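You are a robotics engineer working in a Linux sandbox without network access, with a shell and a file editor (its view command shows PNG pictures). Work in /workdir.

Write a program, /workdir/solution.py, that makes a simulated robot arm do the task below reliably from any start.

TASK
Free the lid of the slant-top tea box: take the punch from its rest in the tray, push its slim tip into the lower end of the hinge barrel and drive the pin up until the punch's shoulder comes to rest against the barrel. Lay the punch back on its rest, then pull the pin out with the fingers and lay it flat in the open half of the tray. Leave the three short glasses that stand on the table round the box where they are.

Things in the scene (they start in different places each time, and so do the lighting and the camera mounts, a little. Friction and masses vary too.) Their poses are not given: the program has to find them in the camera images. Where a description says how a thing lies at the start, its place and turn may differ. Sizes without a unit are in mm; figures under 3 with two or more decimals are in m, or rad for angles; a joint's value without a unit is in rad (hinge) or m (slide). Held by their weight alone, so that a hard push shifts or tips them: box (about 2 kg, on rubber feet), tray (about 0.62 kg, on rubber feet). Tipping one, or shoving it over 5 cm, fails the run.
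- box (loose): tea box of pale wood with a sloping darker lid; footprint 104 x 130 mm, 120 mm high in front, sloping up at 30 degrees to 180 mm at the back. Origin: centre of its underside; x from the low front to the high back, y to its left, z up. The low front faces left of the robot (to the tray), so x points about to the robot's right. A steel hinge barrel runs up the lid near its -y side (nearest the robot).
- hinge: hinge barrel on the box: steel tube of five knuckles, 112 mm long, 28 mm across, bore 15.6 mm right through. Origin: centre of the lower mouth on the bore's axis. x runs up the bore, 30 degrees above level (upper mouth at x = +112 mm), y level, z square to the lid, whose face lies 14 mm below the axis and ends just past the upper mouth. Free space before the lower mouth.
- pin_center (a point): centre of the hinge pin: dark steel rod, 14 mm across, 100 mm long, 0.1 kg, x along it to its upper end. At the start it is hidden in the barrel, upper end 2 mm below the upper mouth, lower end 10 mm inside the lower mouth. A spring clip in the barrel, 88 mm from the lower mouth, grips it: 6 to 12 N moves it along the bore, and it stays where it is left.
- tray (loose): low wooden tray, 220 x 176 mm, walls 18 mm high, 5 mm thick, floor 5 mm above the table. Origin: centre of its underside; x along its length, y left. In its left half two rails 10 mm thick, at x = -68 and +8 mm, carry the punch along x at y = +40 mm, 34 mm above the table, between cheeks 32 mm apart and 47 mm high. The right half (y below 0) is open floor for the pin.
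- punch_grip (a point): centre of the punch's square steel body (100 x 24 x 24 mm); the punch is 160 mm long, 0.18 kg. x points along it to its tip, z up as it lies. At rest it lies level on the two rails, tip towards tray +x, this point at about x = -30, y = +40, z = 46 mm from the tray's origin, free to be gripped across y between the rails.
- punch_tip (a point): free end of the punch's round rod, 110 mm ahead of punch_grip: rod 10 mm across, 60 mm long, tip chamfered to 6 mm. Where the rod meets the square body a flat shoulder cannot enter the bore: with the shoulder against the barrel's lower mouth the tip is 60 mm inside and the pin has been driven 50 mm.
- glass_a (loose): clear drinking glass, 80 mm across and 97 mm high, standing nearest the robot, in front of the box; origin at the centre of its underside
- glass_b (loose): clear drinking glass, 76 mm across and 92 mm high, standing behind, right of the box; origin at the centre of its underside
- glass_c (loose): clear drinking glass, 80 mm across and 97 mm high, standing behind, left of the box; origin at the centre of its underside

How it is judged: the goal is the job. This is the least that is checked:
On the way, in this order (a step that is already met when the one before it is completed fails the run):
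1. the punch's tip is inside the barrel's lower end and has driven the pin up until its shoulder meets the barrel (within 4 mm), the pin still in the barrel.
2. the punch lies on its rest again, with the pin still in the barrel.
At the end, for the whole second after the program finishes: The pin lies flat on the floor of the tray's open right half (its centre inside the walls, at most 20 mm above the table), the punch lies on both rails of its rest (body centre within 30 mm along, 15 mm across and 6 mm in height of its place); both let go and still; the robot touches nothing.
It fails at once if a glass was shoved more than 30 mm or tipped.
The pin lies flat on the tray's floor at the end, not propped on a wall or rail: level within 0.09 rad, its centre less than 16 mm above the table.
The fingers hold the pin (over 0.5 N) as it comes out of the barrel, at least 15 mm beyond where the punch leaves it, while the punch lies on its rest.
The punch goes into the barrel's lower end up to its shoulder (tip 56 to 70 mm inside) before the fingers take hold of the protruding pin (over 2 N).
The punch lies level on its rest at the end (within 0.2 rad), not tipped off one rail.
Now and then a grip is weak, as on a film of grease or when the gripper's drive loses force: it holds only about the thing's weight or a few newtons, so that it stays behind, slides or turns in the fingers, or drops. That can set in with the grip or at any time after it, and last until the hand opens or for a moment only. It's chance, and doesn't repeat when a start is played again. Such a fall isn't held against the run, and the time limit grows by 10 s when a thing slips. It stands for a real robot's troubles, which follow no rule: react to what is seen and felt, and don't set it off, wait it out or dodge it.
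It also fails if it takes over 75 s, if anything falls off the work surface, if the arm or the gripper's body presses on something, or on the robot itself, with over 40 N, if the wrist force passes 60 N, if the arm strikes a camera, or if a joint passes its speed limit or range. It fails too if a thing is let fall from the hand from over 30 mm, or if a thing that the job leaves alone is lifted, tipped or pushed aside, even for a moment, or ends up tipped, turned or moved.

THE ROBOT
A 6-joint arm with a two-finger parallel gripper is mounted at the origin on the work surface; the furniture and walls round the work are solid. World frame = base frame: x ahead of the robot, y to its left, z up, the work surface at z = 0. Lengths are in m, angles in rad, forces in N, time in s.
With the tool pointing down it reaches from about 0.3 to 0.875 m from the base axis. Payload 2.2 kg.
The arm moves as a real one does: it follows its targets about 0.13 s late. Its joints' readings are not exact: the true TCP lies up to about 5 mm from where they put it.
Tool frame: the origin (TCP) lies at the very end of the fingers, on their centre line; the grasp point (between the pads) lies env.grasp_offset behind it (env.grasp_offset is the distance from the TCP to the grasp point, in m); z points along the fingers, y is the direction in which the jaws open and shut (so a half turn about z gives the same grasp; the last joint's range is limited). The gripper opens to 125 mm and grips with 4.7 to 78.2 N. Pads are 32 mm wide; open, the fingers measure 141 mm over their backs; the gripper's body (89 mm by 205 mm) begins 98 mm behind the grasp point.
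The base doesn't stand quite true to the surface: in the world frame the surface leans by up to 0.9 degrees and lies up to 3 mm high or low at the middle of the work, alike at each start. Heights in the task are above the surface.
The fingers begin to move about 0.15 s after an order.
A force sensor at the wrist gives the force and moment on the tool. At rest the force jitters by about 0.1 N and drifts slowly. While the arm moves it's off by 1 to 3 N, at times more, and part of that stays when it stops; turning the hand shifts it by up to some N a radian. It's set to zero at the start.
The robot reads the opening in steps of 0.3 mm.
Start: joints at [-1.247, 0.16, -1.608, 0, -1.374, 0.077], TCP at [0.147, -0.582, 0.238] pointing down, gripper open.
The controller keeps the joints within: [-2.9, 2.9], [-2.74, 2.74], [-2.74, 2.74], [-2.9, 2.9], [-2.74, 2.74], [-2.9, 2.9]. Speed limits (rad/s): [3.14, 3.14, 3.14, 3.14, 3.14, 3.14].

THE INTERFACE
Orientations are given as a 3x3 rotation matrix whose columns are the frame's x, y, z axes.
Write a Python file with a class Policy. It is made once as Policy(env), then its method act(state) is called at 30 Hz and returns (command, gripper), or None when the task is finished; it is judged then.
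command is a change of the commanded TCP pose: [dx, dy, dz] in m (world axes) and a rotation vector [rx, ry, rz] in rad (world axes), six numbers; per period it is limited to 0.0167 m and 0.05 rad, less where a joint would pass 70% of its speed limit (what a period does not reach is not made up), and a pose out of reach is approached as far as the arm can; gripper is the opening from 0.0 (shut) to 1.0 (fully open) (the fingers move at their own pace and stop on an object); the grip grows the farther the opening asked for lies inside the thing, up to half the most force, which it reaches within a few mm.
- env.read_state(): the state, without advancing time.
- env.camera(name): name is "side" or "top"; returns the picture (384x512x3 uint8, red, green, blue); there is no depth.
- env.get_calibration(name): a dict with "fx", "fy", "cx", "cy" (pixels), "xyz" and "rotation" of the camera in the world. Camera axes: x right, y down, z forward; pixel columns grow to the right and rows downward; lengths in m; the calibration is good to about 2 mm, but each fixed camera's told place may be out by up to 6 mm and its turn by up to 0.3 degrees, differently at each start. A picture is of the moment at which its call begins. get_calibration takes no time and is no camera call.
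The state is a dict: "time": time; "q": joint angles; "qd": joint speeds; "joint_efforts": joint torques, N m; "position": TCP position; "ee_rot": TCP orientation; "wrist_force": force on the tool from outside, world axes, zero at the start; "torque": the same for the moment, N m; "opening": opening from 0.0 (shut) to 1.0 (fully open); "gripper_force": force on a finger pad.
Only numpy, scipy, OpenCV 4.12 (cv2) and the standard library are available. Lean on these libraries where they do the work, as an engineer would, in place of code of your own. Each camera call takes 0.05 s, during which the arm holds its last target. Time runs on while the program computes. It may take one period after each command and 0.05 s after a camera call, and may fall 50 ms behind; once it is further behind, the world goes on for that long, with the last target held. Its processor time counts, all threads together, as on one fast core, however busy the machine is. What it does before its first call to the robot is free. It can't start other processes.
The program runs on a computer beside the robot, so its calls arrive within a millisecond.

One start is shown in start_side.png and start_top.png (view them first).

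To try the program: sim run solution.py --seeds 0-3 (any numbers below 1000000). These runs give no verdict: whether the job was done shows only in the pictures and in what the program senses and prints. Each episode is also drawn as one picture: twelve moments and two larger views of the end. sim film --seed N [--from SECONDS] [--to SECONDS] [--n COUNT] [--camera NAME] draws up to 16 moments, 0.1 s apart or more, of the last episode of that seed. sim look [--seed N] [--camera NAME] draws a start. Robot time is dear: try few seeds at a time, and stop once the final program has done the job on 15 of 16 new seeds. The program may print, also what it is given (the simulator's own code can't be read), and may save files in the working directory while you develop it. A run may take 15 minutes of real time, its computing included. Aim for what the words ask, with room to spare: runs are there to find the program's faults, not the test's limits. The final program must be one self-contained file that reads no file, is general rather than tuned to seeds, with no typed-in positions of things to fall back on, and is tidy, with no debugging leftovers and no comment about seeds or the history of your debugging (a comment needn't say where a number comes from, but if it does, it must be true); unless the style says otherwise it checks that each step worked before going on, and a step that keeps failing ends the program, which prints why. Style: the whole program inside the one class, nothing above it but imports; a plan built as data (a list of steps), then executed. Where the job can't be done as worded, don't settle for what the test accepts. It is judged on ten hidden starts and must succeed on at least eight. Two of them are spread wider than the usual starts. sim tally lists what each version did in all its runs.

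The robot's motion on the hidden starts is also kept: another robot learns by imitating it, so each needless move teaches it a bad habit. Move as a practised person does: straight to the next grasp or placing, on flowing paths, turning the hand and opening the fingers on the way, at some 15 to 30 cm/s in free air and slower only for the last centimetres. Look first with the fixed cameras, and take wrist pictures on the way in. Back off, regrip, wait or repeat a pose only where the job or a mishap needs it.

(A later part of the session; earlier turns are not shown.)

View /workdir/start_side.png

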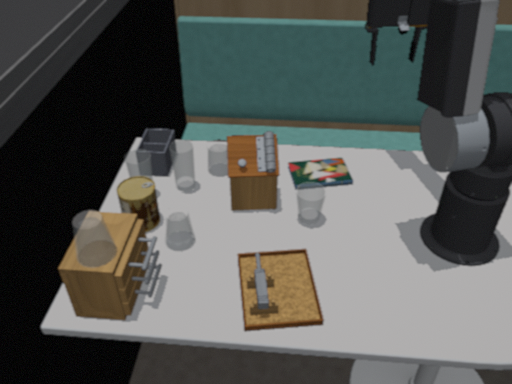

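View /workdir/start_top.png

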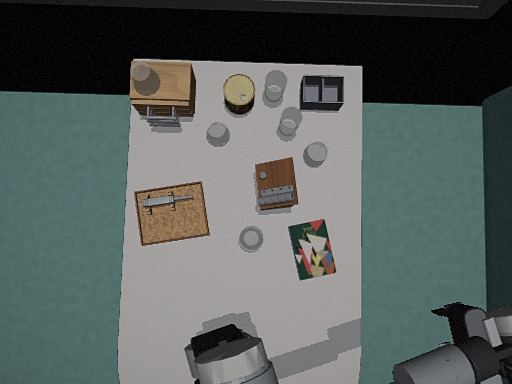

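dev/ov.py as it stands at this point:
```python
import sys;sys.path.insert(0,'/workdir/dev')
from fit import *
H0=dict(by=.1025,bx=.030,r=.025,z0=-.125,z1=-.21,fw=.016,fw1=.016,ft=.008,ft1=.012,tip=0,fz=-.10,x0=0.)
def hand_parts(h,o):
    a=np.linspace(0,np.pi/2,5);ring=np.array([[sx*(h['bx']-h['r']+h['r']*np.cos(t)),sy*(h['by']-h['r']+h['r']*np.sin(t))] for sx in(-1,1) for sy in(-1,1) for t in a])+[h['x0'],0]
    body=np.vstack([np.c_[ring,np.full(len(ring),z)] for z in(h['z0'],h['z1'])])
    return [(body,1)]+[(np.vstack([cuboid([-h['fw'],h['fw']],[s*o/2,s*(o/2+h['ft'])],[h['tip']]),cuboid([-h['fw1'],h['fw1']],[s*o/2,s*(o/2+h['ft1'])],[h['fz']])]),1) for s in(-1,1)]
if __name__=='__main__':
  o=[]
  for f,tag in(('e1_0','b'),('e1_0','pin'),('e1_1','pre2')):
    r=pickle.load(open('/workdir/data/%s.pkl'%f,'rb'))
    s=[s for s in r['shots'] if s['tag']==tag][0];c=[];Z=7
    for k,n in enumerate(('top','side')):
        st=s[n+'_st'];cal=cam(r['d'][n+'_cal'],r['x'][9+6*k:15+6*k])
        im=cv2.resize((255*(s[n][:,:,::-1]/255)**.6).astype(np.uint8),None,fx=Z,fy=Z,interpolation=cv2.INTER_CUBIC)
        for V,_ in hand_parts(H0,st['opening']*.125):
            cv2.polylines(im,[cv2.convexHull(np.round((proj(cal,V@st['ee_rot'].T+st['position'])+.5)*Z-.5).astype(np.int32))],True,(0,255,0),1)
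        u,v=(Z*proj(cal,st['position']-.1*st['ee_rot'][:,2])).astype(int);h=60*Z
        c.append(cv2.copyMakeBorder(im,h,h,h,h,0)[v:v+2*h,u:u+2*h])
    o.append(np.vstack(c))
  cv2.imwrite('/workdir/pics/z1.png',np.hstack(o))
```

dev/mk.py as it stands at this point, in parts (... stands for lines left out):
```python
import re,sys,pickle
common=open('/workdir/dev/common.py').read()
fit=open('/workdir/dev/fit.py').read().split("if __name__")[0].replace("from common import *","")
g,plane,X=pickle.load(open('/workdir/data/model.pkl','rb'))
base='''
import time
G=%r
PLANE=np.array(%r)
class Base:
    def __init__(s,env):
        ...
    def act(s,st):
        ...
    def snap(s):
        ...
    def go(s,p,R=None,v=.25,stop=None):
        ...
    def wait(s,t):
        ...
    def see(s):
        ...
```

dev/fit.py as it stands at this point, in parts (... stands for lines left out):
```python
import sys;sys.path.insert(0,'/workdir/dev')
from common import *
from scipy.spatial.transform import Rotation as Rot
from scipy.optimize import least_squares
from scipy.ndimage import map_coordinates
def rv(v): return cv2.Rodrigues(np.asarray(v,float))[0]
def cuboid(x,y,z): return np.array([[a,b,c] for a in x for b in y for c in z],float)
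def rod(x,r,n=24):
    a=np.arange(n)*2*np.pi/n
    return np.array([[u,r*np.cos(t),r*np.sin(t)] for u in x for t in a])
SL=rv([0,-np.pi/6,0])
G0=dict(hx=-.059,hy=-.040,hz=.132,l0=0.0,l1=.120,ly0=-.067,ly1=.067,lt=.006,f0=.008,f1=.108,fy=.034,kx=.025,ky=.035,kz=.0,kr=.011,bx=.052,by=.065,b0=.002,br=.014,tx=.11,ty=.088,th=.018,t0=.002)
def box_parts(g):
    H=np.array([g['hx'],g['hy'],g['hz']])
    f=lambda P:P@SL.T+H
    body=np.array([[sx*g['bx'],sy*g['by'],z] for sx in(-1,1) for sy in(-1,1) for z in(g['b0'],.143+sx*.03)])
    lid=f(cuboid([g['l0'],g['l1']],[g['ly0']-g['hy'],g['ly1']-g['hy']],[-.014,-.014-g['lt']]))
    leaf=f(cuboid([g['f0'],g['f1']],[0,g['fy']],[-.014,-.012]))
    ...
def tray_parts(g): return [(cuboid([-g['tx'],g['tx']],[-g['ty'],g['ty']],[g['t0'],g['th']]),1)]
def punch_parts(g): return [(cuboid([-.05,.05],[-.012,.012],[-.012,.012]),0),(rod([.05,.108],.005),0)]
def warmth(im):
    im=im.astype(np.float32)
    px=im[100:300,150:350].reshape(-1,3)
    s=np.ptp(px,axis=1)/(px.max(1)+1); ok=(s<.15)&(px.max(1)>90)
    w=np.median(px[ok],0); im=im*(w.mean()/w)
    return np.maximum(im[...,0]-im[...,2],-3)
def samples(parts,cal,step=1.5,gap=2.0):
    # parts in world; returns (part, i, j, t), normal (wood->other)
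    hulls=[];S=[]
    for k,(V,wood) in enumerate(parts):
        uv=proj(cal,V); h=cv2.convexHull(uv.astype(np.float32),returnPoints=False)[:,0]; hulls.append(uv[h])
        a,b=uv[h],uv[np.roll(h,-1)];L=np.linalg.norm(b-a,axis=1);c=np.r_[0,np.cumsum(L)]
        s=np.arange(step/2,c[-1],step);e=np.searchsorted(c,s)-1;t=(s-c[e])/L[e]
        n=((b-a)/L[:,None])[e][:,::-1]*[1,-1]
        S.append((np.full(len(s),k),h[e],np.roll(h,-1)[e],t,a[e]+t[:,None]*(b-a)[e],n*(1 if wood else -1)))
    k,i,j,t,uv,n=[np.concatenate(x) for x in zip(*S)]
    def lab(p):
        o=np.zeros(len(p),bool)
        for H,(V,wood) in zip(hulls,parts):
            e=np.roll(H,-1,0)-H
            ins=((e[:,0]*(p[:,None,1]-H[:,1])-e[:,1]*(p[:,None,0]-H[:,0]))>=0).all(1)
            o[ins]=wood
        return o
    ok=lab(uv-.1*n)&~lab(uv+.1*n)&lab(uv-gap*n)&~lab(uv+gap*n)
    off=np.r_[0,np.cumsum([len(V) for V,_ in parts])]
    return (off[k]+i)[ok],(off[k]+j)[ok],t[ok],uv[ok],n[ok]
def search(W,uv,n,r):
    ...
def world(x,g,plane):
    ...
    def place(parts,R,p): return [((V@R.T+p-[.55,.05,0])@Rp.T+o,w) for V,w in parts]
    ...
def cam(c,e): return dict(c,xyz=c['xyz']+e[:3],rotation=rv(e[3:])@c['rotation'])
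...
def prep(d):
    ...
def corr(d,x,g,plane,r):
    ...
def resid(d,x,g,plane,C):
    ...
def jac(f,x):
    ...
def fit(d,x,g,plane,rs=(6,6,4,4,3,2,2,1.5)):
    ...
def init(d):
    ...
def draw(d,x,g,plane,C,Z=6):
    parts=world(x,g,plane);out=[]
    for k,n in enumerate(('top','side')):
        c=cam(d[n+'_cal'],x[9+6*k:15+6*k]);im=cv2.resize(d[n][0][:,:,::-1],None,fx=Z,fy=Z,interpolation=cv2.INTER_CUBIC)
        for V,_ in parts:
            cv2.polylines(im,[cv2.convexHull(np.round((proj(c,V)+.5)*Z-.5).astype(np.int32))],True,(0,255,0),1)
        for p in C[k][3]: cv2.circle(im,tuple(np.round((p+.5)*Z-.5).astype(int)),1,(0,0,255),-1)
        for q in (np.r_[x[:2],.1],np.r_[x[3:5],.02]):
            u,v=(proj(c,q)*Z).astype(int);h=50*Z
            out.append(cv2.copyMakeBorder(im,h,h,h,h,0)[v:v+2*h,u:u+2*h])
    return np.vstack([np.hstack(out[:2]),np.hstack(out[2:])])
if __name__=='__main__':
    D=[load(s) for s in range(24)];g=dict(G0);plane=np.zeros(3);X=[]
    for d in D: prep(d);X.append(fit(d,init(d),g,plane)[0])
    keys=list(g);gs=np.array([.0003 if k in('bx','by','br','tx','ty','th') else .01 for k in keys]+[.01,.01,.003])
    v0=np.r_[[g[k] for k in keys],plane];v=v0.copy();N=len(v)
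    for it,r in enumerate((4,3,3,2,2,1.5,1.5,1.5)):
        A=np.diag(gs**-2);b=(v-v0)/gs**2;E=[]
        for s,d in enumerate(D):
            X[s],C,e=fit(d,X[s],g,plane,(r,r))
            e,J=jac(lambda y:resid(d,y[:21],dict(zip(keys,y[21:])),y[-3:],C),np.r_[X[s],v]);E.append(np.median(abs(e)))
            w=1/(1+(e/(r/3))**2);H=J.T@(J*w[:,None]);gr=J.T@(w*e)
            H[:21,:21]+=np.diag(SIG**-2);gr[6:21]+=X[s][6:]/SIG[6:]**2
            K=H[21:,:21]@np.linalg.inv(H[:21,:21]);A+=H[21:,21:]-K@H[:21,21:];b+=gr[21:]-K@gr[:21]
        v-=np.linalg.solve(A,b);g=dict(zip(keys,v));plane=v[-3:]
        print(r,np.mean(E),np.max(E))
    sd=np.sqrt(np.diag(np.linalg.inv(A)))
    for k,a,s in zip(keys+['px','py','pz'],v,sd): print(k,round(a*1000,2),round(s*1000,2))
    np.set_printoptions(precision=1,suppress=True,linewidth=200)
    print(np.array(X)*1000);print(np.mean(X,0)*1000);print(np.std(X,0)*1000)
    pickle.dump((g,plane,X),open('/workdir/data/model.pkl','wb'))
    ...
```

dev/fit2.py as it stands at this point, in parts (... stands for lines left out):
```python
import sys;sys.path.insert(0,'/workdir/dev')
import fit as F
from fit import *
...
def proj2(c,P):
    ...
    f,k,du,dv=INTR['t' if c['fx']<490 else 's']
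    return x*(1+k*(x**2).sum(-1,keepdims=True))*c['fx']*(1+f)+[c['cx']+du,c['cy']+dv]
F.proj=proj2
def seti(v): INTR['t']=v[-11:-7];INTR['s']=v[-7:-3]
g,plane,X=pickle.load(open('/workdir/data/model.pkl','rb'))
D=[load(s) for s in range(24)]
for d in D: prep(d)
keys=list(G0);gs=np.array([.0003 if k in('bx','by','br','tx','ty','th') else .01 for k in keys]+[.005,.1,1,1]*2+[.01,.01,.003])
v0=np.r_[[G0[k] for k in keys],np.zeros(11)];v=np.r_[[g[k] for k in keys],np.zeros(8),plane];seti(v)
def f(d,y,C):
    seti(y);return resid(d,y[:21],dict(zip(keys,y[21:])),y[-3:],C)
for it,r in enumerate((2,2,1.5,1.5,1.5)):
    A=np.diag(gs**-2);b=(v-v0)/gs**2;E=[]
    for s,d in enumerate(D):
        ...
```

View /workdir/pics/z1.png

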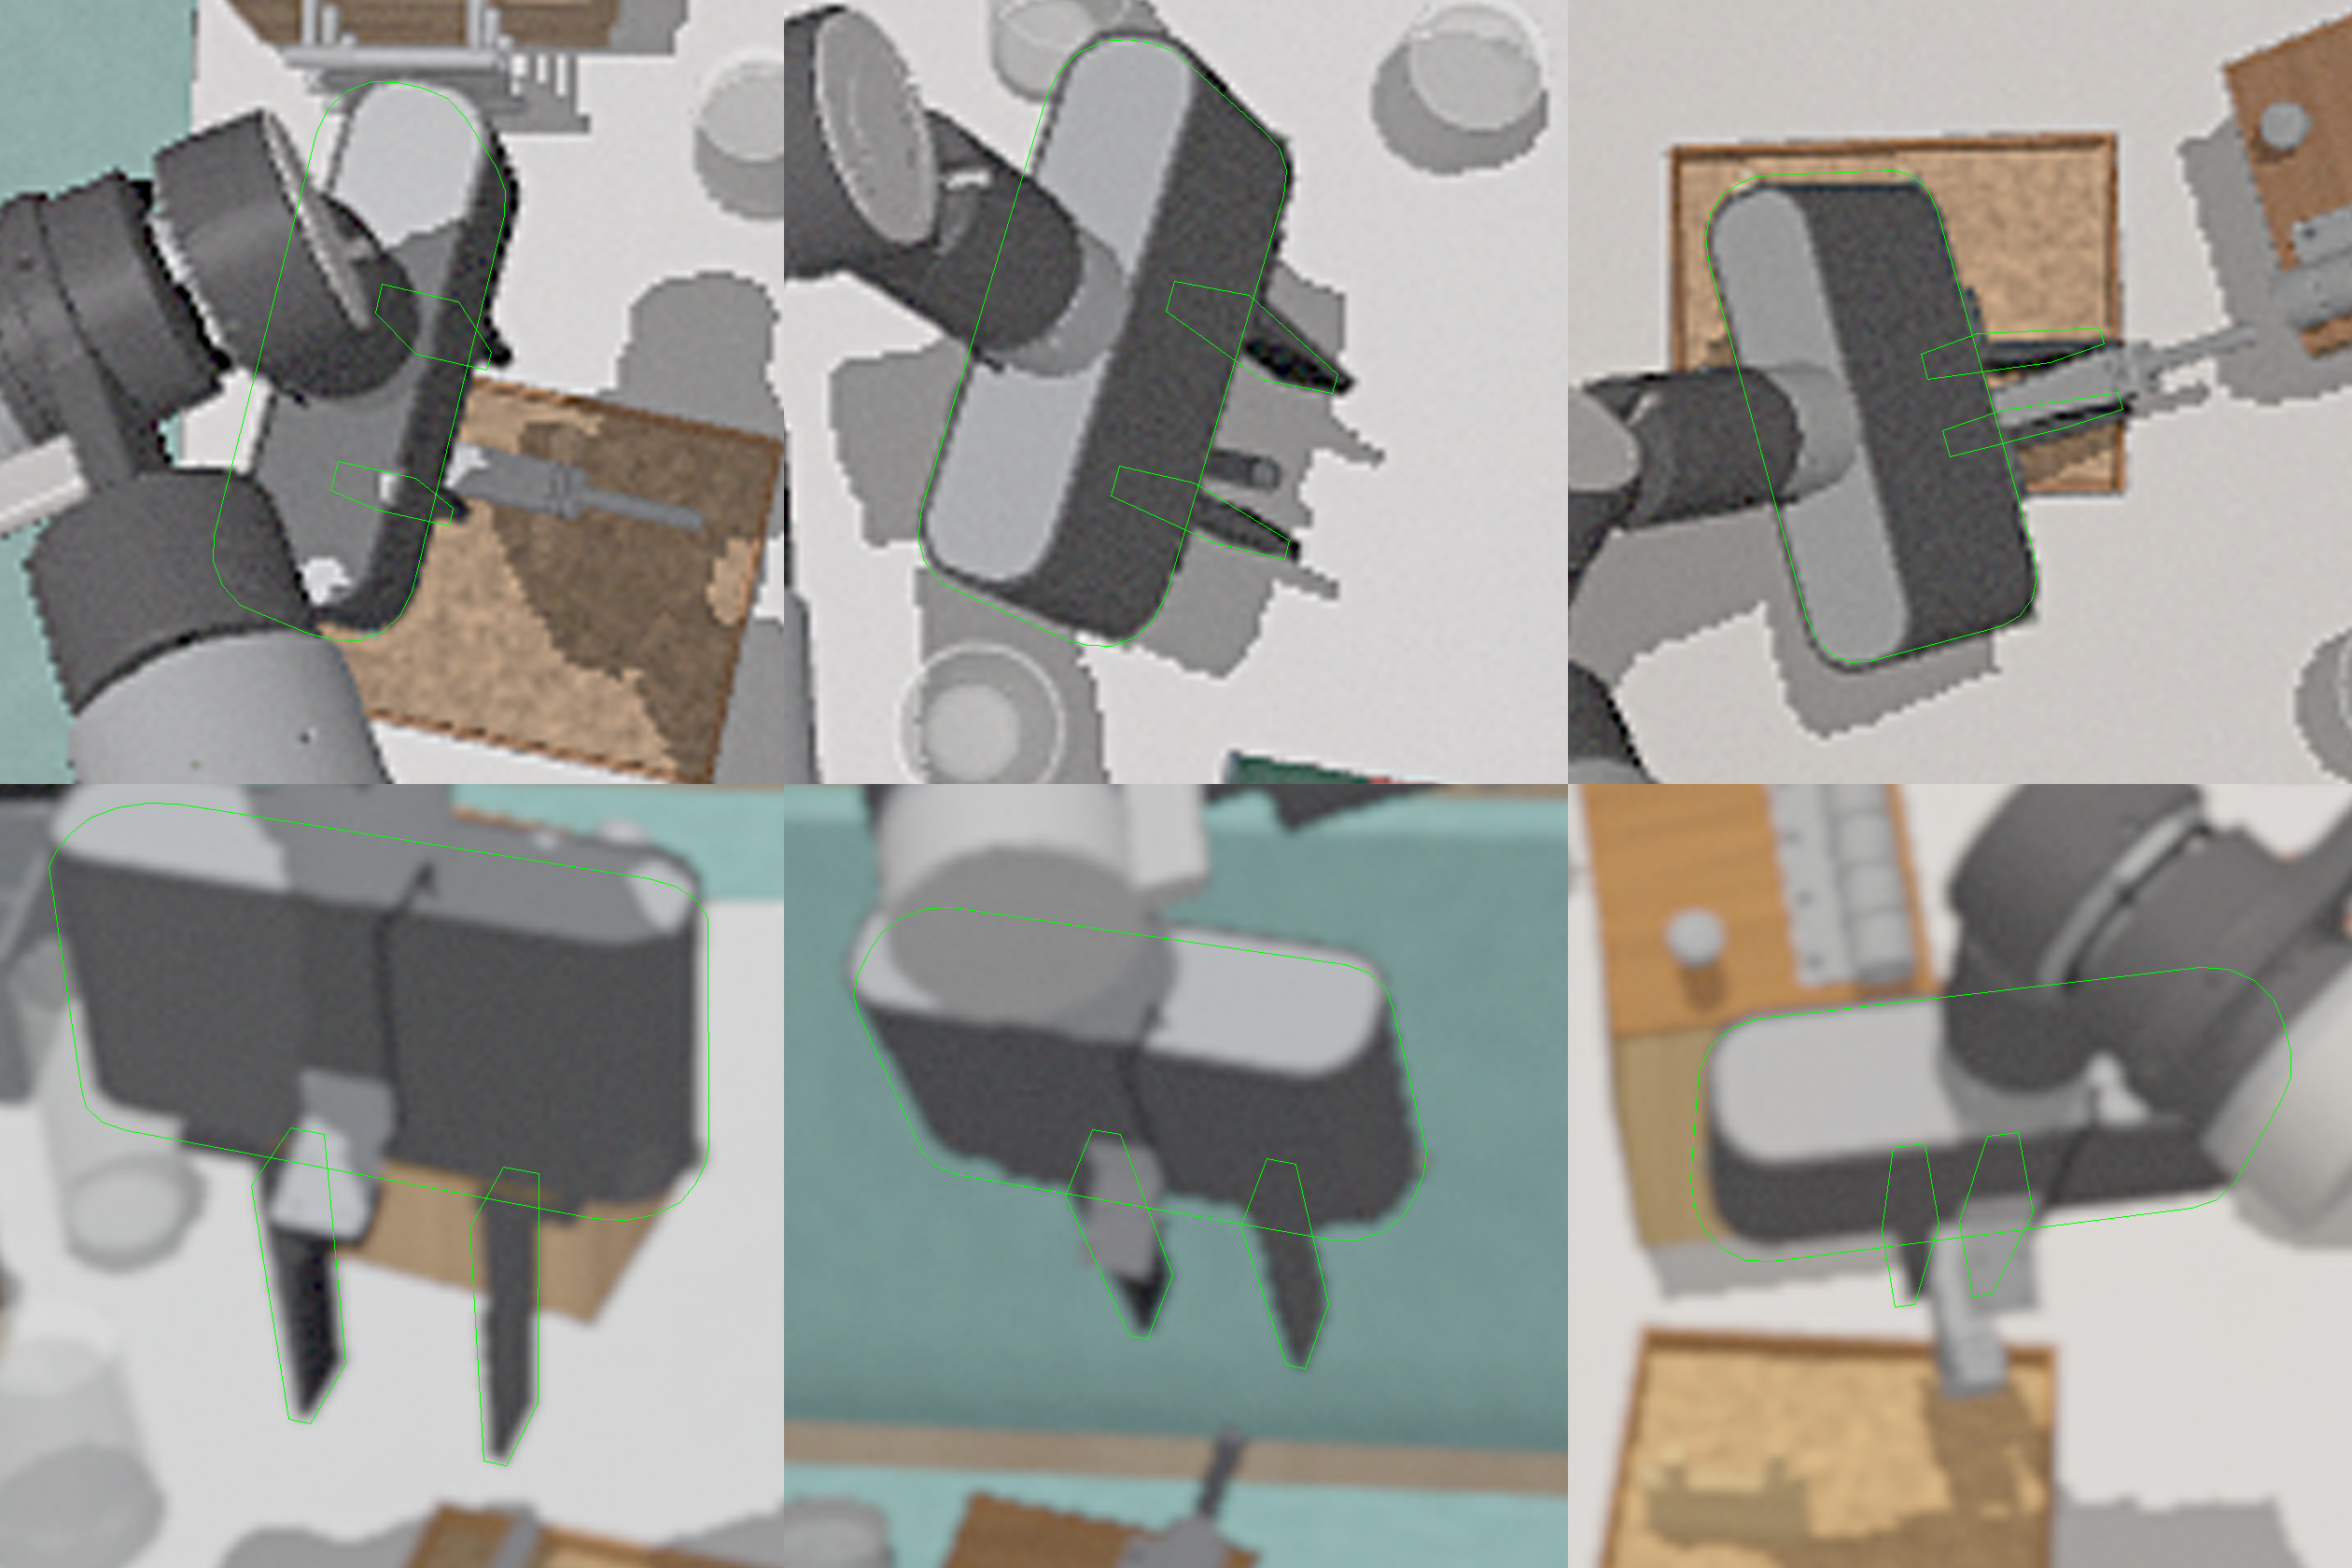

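```bash
cd /workdir; cat > dev/hand.py <<'E'
import sys;sys.path.insert(0,'/workdir/dev')
from fit import *
from ov import H0,hand_parts
GAM=float(sys.argv[1]) if __name__=='__main__' else 1
def dark(im,n):
    L=im.astype(np.float32).mean(2)
    return cv2.GaussianBlur(L,(0,0),.6 if n=='top' else .3)
def hworld(h,st,e):
    R=rv(e[3:])@st['ee_rot']
    return [(V@R.T+st['position']+e[:3],w) for V,w in hand_parts(h,st['opening']*.125)]
def hcorr(L,cal,h,st,e,r):
    parts=hworld(h,st,e);i,j,t,uv,n=samples(parts,cal,gap=1.2)
    loc=np.vstack([V for V,_ in hand_parts(h,st['opening']*.125)]);P=loc[i]+t[:,None]*(loc[j]-loc[i])
    d,ok,g=search(-128*(np.maximum(L,0)/128)**GAM,uv,n,r);q=uv+d[:,None]*n
    smp=lambda p:map_coordinates(L,p.T[::-1],order=1)
    ok&=(smp(q-1.5*n)<60)&(smp(q+1.5*n)>smp(q-1.5*n)*1.5)&(P[:,2]>h['z1']+.002)&(g>5)
    ok&=~((P[:,2]<-.05)&(P[:,2]>-.15)&(abs(P[:,1])<st['opening']*.0625+.04)&(abs(P[:,1])>0)&(i<40))
    return i[ok],j[ok],t[ok],q[ok],n[ok]
def hres(cal,h,st,e,C):
    p=proj(cal,np.vstack([V for V,_ in hworld(h,st,e)]));i,j,t,uv,n=C
    return ((p[i]+t[:,None]*(p[j]-p[i])-uv)*n).sum(1)
if __name__=='__main__':
    S=[]
    for f in sys.argv[2:]:
        r=pickle.load(open('/workdir/data/%s.pkl'%f,'rb'))
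        for s in r['shots']:
            S.append(dict(f=f,tag=s['tag'],e=np.zeros(6),v=[(dark(s[n],n),cam(r['d'][n+'_cal'],r['x'][9+6*k:15+6*k]),s[n+'_st']) for k,n in enumerate(('top','side'))]))
    keys=list(H0);v0=np.r_[[H0[k] for k in keys],0,0];v=v0.copy();gs=np.array([.0002 if k in('tip','fz') else .005 for k in keys]+[1,1])
    SG=np.r_[[.006]*3,[.004]*3]
    for r in (5,5,4,3,3,2,2,1.5,1.5,1.5):
        A=np.diag(gs**-2);b=(v-v0)/gs**2;h=dict(zip(keys,v));K=[]
        for s in S:
            s['C']=C=[hcorr(L,c,h,st,s['e'],r) for L,c,st in s['v']]
            e,J=jac(lambda y:np.concatenate([hres(c,dict(zip(keys,y[6:])),st,y[:6],Ck)+y[-2+k] for k,((L,c,st),Ck) in enumerate(zip(s['v'],C))]),np.r_[s['e'],v]);s['m']=np.median(abs(e))
            w=1/(1+(e/(r/3))**2);H=J.T@(J*w[:,None]);gr=J.T@(w*e);H[:6,:6]+=np.diag(SG**-2);gr[:6]+=s['e']/SG**2
            Hi=np.linalg.inv(H[:6,:6]);k=H[6:,:6]@Hi;A+=H[6:,6:]-k@H[:6,6:];b+=gr[6:]-k@gr[:6];K.append((Hi,H[:6,6:],gr[:6]))
        dv=-np.linalg.solve(A,b);v+=dv
        for s,(Hi,B,g) in zip(S,K): s['e']=s['e']-Hi@(g+B@dv)
    np.set_printoptions(precision=1,suppress=True,linewidth=200)
    print({k:round(float(a),4) for k,a in zip(keys+['bt','bs'],v)})
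    for s in S: print(s['f'],'%-5s'%s['tag'],s['e']*1000,round(s['m'],2),[len(c[0]) for c in s['C']])
    o=[];h=dict(zip(keys,v));Z=6
    for s in (S[1],S[5],S[7],S[20]):
        c=[]
        for (L,cal,st),C in zip(s['v'],s['C']):
            im=cv2.cvtColor(cv2.resize((255*(L/255)**.6).astype(np.uint8),None,fx=Z,fy=Z,interpolation=cv2.INTER_CUBIC),cv2.COLOR_GRAY2BGR)
            for V,_ in hworld(h,st,s['e']): cv2.polylines(im,[cv2.convexHull(np.round((proj(cal,V)+.5)*Z-.5).astype(np.int32))],True,(0,255,0),1)
            for p in C[3]: cv2.circle(im,tuple(np.round((p+.5)*Z-.5).astype(int)),2,(0,0,255),-1)
            u,w=(Z*proj(cal,st['position']-.1*st['ee_rot'][:,2])).astype(int);k=55*Z
            c.append(cv2.copyMakeBorder(im,k,k,k,k,0)[w:w+2*k,u:u+2*k])
        o.append(np.vstack(c))
    cv2.imwrite('/workdir/pics/z1.png',np.hstack(o))
E
export OMP_NUM_THREADS=1; python3 dev/hand.py 2.2 e1_0 e1_1 | head -4;  python3 dev/hand.py 1 e1_0 e1_1
```

View /workdir/pics/z1.png

```text
{'by': 0.1015, 'bx': 0.0276, 'r': 0.0219, 'z0': -0.128, 'z1': -0.21, 'fw': 0.0171, 'fw1': 0.0111, 'ft': 0.0083, 'ft1': 0.0135, 'tip': 0.0002, 'fz': -0.1, 'x0': -0.0004, 'bt': 0.1328, 'bs': -0.0991}
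e1_0 a     [-2.2 -3.6 -1.5 -0.2  2.9 -1. ] 0.27 [6, 139]
e1_0 b     [ 0.9 -7.9 -5.1 -0.1  1.7 -2.1] 0.25 [42, 125]
e1_0 c     [ 0.2 -7.6 -5.9  0.3  3.  -2.3] 0.29 [34, 117]
{'by': 0.1013, 'bx': 0.0273, 'r': 0.0215, 'z0': -0.1275, 'z1': -0.21, 'fw': 0.0171, 'fw1': 0.0103, 'ft': 0.0084, 'ft1': 0.0136, 'tip': 0.0002, 'fz': -0.1, 'x0': -0.0003, 'bt': -0.0678, 'bs': -0.532}
e1_0 a     [-2.4  2.   1.7 -0.4  3.7 -0.7] 0.31 [2, 139]
e1_0 b     [ 1.  -7.7 -4.5 -0.2  1.3 -1.9] 0.33 [41, 157]
e1_0 c     [ 0.3 -7.6 -5.3  0.4  2.4 -2.1] 0.33 [34, 140]
e1_0 d     [-0.1 -7.4 -5.6  0.4  1.8 -2.7] 0.29 [32, 127]
e1_0 grip  [ 0.1 -7.6 -5.1 -0.5  0.4 -3.7] 0.33 [40, 117]
e1_0 lift  [ 0.3 -7.5 -4.5  0.1  1.2 -3.5] 0.33 [43, 137]
e1_0 pre1  [ 0.8 -7.7 -4.5 -0.1 -0.8 -3. ] 0.23 [99, 58]
e1_0 pre2  [ 0.7 -7.2 -4.2 -0.3  0.3 -2.6] 0.22 [103, 60]
e1_0 in    [ 0.3 -7.  -3.7 -0.6 -1.  -3.8] 0.28 [104, 66]
e1_0 out   [ 0.7 -7.3 -4.7  0.2  0.8 -2.5] 0.23 [103, 59]
e1_0 over  [ 0.3 -7.5 -4.5 -0.   1.1 -3.5] 0.3 [42, 138]
e1_0 down  [ 0.1 -7.6 -5.  -0.7  0.5 -3.6] 0.32 [40, 118]
e1_0 up    [ 1.2 -7.4 -4.2 -0.5  0.1 -2.8] 0.29 [42, 156]
e1_0 pin   [-0.4 -6.3 -1.8 -0.  -0.1 -3.3] 0.24 [95, 106]
e1_1 a     [-4.2  5.6  1.9 -0.3  1.3 -1.2] 0.28 [4, 132]
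e1_1 b     [-1.7 -6.3 -3.9 -0.1  1.  -2.1] 0.23 [39, 159]
e1_1 c     [-2.1 -5.8 -3.8 -0.2  1.5 -2.4] 0.28 [33, 139]
e1_1 d     [-2.3 -6.2 -4.   0.3  0.5 -2.2] 0.27 [28, 138]
e1_1 grip  [-2.  -6.4 -4.6  0.2 -0.2 -3.7] 0.32 [39, 129]
e1_1 lift  [-1.6 -5.9 -4.4  0.2 -0.6 -3.7] 0.26 [42, 131]
e1_1 pre1  [-3.2 -5.2 -3.4  0.5  1.1 -3. ] 0.19 [107, 54]
e1_1 pre2  [-3.5 -5.1 -2.8  0.4  0.6 -3. ] 0.25 [105, 51]
e1_1 in    [-3.7 -4.6 -2.4  0.4  1.4 -3.7] 0.22 [101, 52]
e1_1 out   [-3.3 -5.3 -3.   0.   1.  -3.7] 0.23 [106, 50]
e1_1 over  [-1.5 -5.9 -4.3  0.2 -1.  -3.3] 0.26 [44, 132]
e1_1 down  [-1.8 -6.3 -4.7  0.1 -0.9 -3.6] 0.32 [37, 129]
e1_1 up    [-1.7 -5.7 -3.6  0.2 -0.2 -3.1] 0.27 [42, 162]
e1_1 pin   [-4.  -3.3 -1.7  0.4  0.7 -3.8] 0.23 [86, 101]
```

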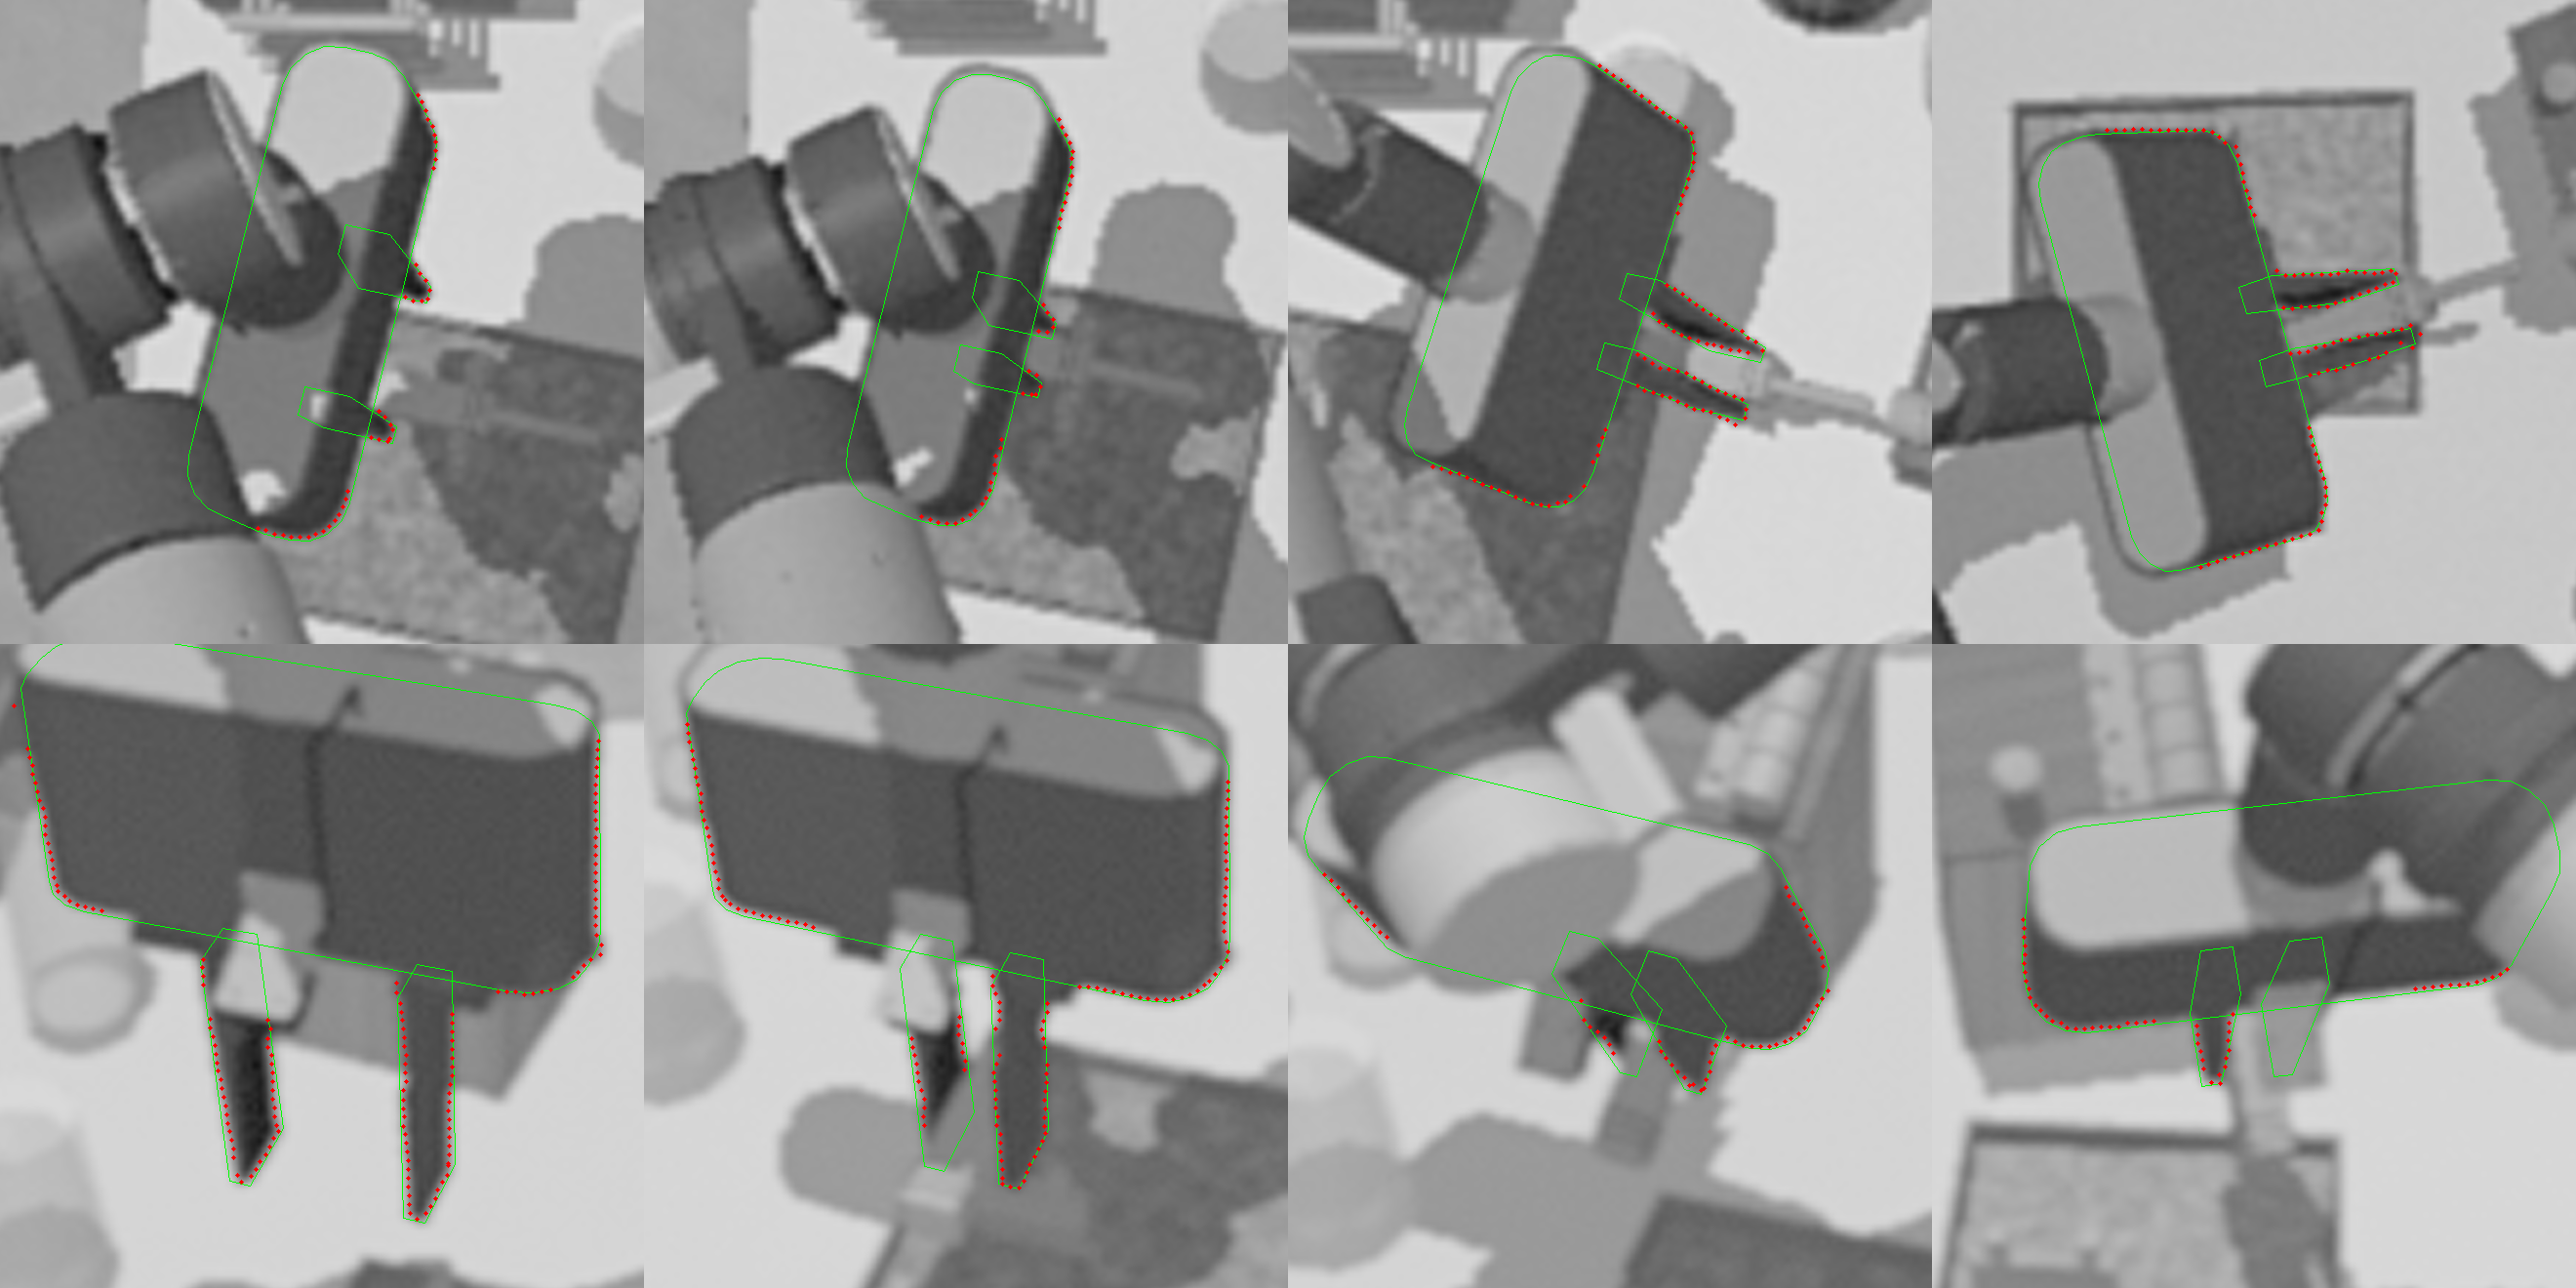

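```bash
cd /workdir; export OMP_NUM_THREADS=1; python3 - <<'E'
s=open('dev/fit.py').read()
s=s.replace("w=np.median(px[ok],0); im=im*(w.mean()/w)\n    return np.maximum(im[...,0]-im[...,2],-3)","w=np.median(px[ok],0); im=150*(im/w)**2.2\n    return np.maximum(im[...,0]-im[...,2],-8)")
s=s.replace("(g1>3)","(g1>1.5)").replace("m=(W>15)","m=(W>10)")
s=s.replace("hz=.132","hz=.143").replace("hy=-.040","hy=-.046").replace("l0=0.0,l1=.120","l0=-.005,l1=.115").replace("ky=.035","ky=.03")
s=s.replace("if k in('bx','by','br'","if k in('br'").replace("print(np.array(X)*1000);","")
open('dev/fit.py','w').write(s)
s=open('dev/fit2.py').read().replace("if k in('bx','by','br'","if k in('br'");open('dev/fit2.py','w').write(s)
E
python3 dev/fit.py > dev/a.txt; python3 dev/fit2.py > dev/b.txt; paste <(tail -n +8 dev/a.txt | cut -c1-170) <(tail -n +5 dev/b.txt) | expand -t 40
```

```text
1.5 0.15355691784185918 0.22789008386574738                                     1.5 0.14692643463259134 0.20594128085610508
hx -58.61 0.37                          hx -58.15 0.45
hy -46.03 0.26                          hy -46.06 0.27
hz 144.22 0.54                          hz 145.29 0.57
l0 -6.69 0.38                           l0 -6.86 0.38
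l1 114.9 0.33                           l1 115.46 0.35
ly0 -68.02 0.26                         ly0 -68.39 0.28
ly1 68.21 0.2                           ly1 68.59 0.22
lt 6.27 0.79                            lt 5.24 0.71
f0 3.95 0.34                            f0 3.82 0.34
f1 108.06 0.46                          f1 108.15 0.38
fy 34.22 0.2                            fy 34.33 0.2
kx 24.39 0.31                           kx 24.37 0.31
ky 29.82 0.25                           ky 30.03 0.26
kz 0.9 0.47                             kz 1.07 0.45
kr 11.14 0.11                           kr 11.18 0.11
bx 51.3 0.22                            bx 51.12 0.27
by 64.04 0.12                           by 64.49 0.16
b0 3.71 0.6                             b0 3.93 0.64
br 14.12 0.16                           br 14.15 0.16
tx 109.95 0.12                          tx 110.16 0.19
ty 87.83 0.09                           ty 88.19 0.14
th 18.01 0.25                           th 18.12 0.26
t0 15.88 0.45                           t0 15.34 0.54
px 5.88 1.2                             tf -1.74 2.16
py 3.57 1.7                             tk 3.74 24.93
pz -1.02 1.2                            tu -94.79 792.59
[  579.9  -107.  -1663.6   514.8   199.8 -1597.7    -0.      0.3     4.1     0.1    -1.     -0.9    -1.2     0.      1.1    -0.1     1.      0.9     0.1    -0.1    -1.2]                               tv -991.75 425.57
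[ 17.4  20.1 177.3  35.9  33.8 103.4   2.1   1.2  10.8   1.3   1.4   1.4   1.9   1.5   1.5   1.3   1.4   2.    1.8   1.1   1.5]                                 sf -8.83 2.43
                                        sk -8.25 17.62
                                        su -1843.43 446.8
                                        sv -232.57 737.04
                                        px 4.21 1.33
                                        py 2.7 2.2
                                        pz -0.74 2.17
                                        [  575.8  -104.9 -1664.9   511.1   202.1 -1599.     -0.6     0.5     3.8    -0.3    -0.     -0.     -0.      0.2     0.5     0.3     0.      0.     -0.     -0.1    -0.3]
                                        [ 17.3  20.  177.3  36.1  33.4 103.3   2.    1.2  10.9   1.3   1.4   1.5   2.    1.5   1.6   1.3   1.4   2.1   1.8   1.1   1.5]
```

```bash
cd /workdir; export OMP_NUM_THREADS=1; python3 - <<'E'
s=open('dev/fit.py').read()
# leave out the tray's lower edges (dark walls)
s=s.replace("    off=np.r_[0,np.cumsum","    if len(parts)==8: ok&=~((k==5)&((i%2==0)|(j%2==0)))\n    off=np.r_[0,np.cumsum").replace("if k in('br'","if k in('t0','br'")
open('dev/fit.py','w').write(s)
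E
python3 dev/fit.py | tail -n +8 | cut -c1-170 | tr '\n' ';'; echo
python3 - <<'E'
import sys;sys.path.insert(0,'/workdir/dev')
from fit import *
g,plane,X=pickle.load(open('/workdir/data/model.pkl','rb'))
np.set_printoptions(precision=3,suppress=True,linewidth=200)
for s in range(0,24,2):
    d=load(s);x=X[s];W=world(x,g,plane);o=[]
    for k,n in enumerate(('top','side')):
        c=cam(d[n+'_cal'],x[9+6*k:15+6*k]);im=cv2.GaussianBlur(d[n][0].astype(np.float32),(0,0),1)
        px=im[100:300,150:350].reshape(-1,3);q=np.ptp(px,axis=1)/(px.max(1)+1); w=np.median(px[(q<.15)&(px.max(1)>90)],0)
        def at(P):
            u=np.round(proj(c,P)).astype(int);v=np.median(im[u[:,1],u[:,0]],0)/w;return np.r_[v.mean(),(v[0]-v[2])/v.sum(),(v[1]-v.mean())/v.sum()]
        t=np.linspace(.2,.8,15)[:,None]
        o+=[w.round(),at(W[4][0][:24].mean(0)*t+(1-t)*W[4][0][24:].mean(0)),at(W[6][0][:4].mean(0)*t+(1-t)*W[6][0][4:].mean(0))]
    print(*o)
E
```

```bash
cd /workdir; export OMP_NUM_THREADS=1; python3 - <<'E'
import sys;sys.path.insert(0,'/workdir/dev')
from fit import *
r=pickle.load(open('/workdir/data/e1_0.pkl','rb'));r1=pickle.load(open('/workdir/data/e1_1.pkl','rb'))
o=[]
for rr,tag,e in((r,'b',[1,-7.7,-4.5]),(r,'pre2',[.7,-7.2,-4.2]),(r1,'pre2',[-3.5,-5.1,-2.8]),(r1,'pin',[-4,-3.3,-1.7])):
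    s=[s for s in rr['shots'] if s['tag']==tag][0];c=[];Z=4
    for k,n in enumerate(('top','side')):
        st=s[n+'_st'];cal=cam(rr['d'][n+'_cal'],rr['x'][9+6*k:15+6*k]);p=st['position']+np.array(e)/1000;R=st['ee_rot']@np.diag([1,-1,-1])
        im=cv2.resize((255*(s[n][:,:,::-1]/255)**.6).astype(np.uint8),None,fx=Z,fy=Z,interpolation=cv2.INTER_CUBIC)
        w=p+.37*R[:,2];ball=cuboid(*[[-.075,.075]]*3)
        for V in (cuboid([-.06,-.027],[-.014,.014],[.105,.15])@R.T+p,cuboid([-.028,.028],[-.102,.102],[.11,.222])@R.T+p,ball+w,ball*.7+[0,0,.9]):
            cv2.polylines(im,[cv2.convexHull(np.round((proj(cal,V)+.5)*Z-.5).astype(np.int32))],True,(0,255,0),1)
        u,v=(Z*proj(cal,p+.2*R[:,2])).astype(int);h=80*Z
        c.append(cv2.copyMakeBorder(im,h,h,h,h,0)[v:v+2*h,u:u+2*h])
    o.append(np.vstack(c))
cv2.imwrite('/workdir/pics/z1.png',np.hstack(o))
E
```

View /workdir/pics/z1.png

```text
1.5 0.16150978310642353 0.22885343010278708;hx -58.96 0.35;hy -46.34 0.27;hz 144.68 0.68;l0 -6.18 0.37;l1 115.18 0.34;ly0 -68.24 0.27;ly1 68.05 0.21;lt 6.66 0.8;f0 4.35 0.34;f1 108.57 0.44;fy 34.3 0.2;kx 24.75 0.31;ky 29.6 0.27;kz 0.81 0.48;kr 11.15 0.12;bx 51.68 0.21;by 63.98 0.12;b0 4.35 0.76;br 14.12 0.16;tx 110.04 0.21;ty 87.89 0.11;th 17.82 0.27;t0 2.0 0.3;px 3.89 1.41;py 4.11 2.09;pz -2.17 1.21;[  580.   -106.3 -1664.6   513.4   200.7 -1597.8     0.      1.7     4.3     0.1    -0.7    -0.9    -0.9    -0.1     0.7    -0.1     0.7     1.     -0.1     0.     -0.8];[ 17.6  20.6 177.4  34.5  34.  103.7   5.3   3.5  10.8   1.3   1.3   1.4   1.8   1.6   1.4   1.3   1.3   2.    1.6   1.1   1.4];
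[169. 166. 166.] [ 0.683 -0.011 -0.   ] [ 0.871 -0.012 -0.001] [180. 180. 181.] [ 0.797 -0.013 -0.001] [ 0.801 -0.012 -0.002]
[172. 168. 167.] [ 0.736 -0.007  0.   ] [ 0.811 -0.006 -0.001] [183. 182. 183.] [ 0.865 -0.007 -0.001] [ 0.802 -0.007 -0.001]
[172. 171. 175.] [ 0.725 -0.007 -0.007] [ 0.928 -0.005 -0.007] [177. 177. 179.] [ 0.794 -0.006 -0.008] [ 0.823 -0.002 -0.008]
[143. 139. 142.] [ 0.782 -0.009 -0.007] [ 0.994 -0.001 -0.001] [170. 168. 172.] [ 0.834 -0.013 -0.008] [ 0.861 -0.012 -0.008]
[168. 169. 179.] [ 0.806  0.026 -0.001] [ 1.01  -0.001  0.   ] [186. 188. 187.] [ 0.895  0.01  -0.005] [ 0.693  0.014 -0.005]
[178. 172. 172.] [ 0.596 -0.021 -0.003] [ 0.729 -0.022 -0.003] [184. 179. 174.] [ 0.745 -0.019 -0.002] [ 0.814 -0.001 -0.003]
[169. 166. 167.] [ 0.703 -0.012  0.006] [ 0.939 -0.013  0.005] [202. 202. 203.] [ 0.78  -0.012  0.005] [ 0.846 -0.011  0.005]
[187. 181. 181.] [ 0.62  -0.015 -0.004] [ 0.743 -0.017 -0.004] [182. 177. 175.] [ 0.792 -0.016 -0.004] [ 0.811 -0.017 -0.004]
[165. 164. 167.] [ 0.731 -0.001  0.007] [ 0.899 -0.001  0.006] [176. 175. 176.] [ 0.784 -0.001  0.008] [ 0.831 -0.001  0.007]
[167. 163. 163.] [ 0.637 -0.021 -0.   ] [ 0.781 -0.021 -0.   ] [188. 184. 183.] [ 0.79  -0.021 -0.   ] [ 0.773 -0.021 -0.   ]
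[157. 155. 155.] [ 0.566 -0.014 -0.003] [ 0.824 -0.014 -0.004] [164. 163. 165.] [ 0.792 -0.013 -0.004] [ 1.028 -0.012 -0.004]
[177. 174. 180.] [0.792 0.    0.001] [ 1.007 -0.001  0.   ] [173. 172. 174.] [ 0.859 -0.     0.001] [0.901 0.002 0.   ]
```

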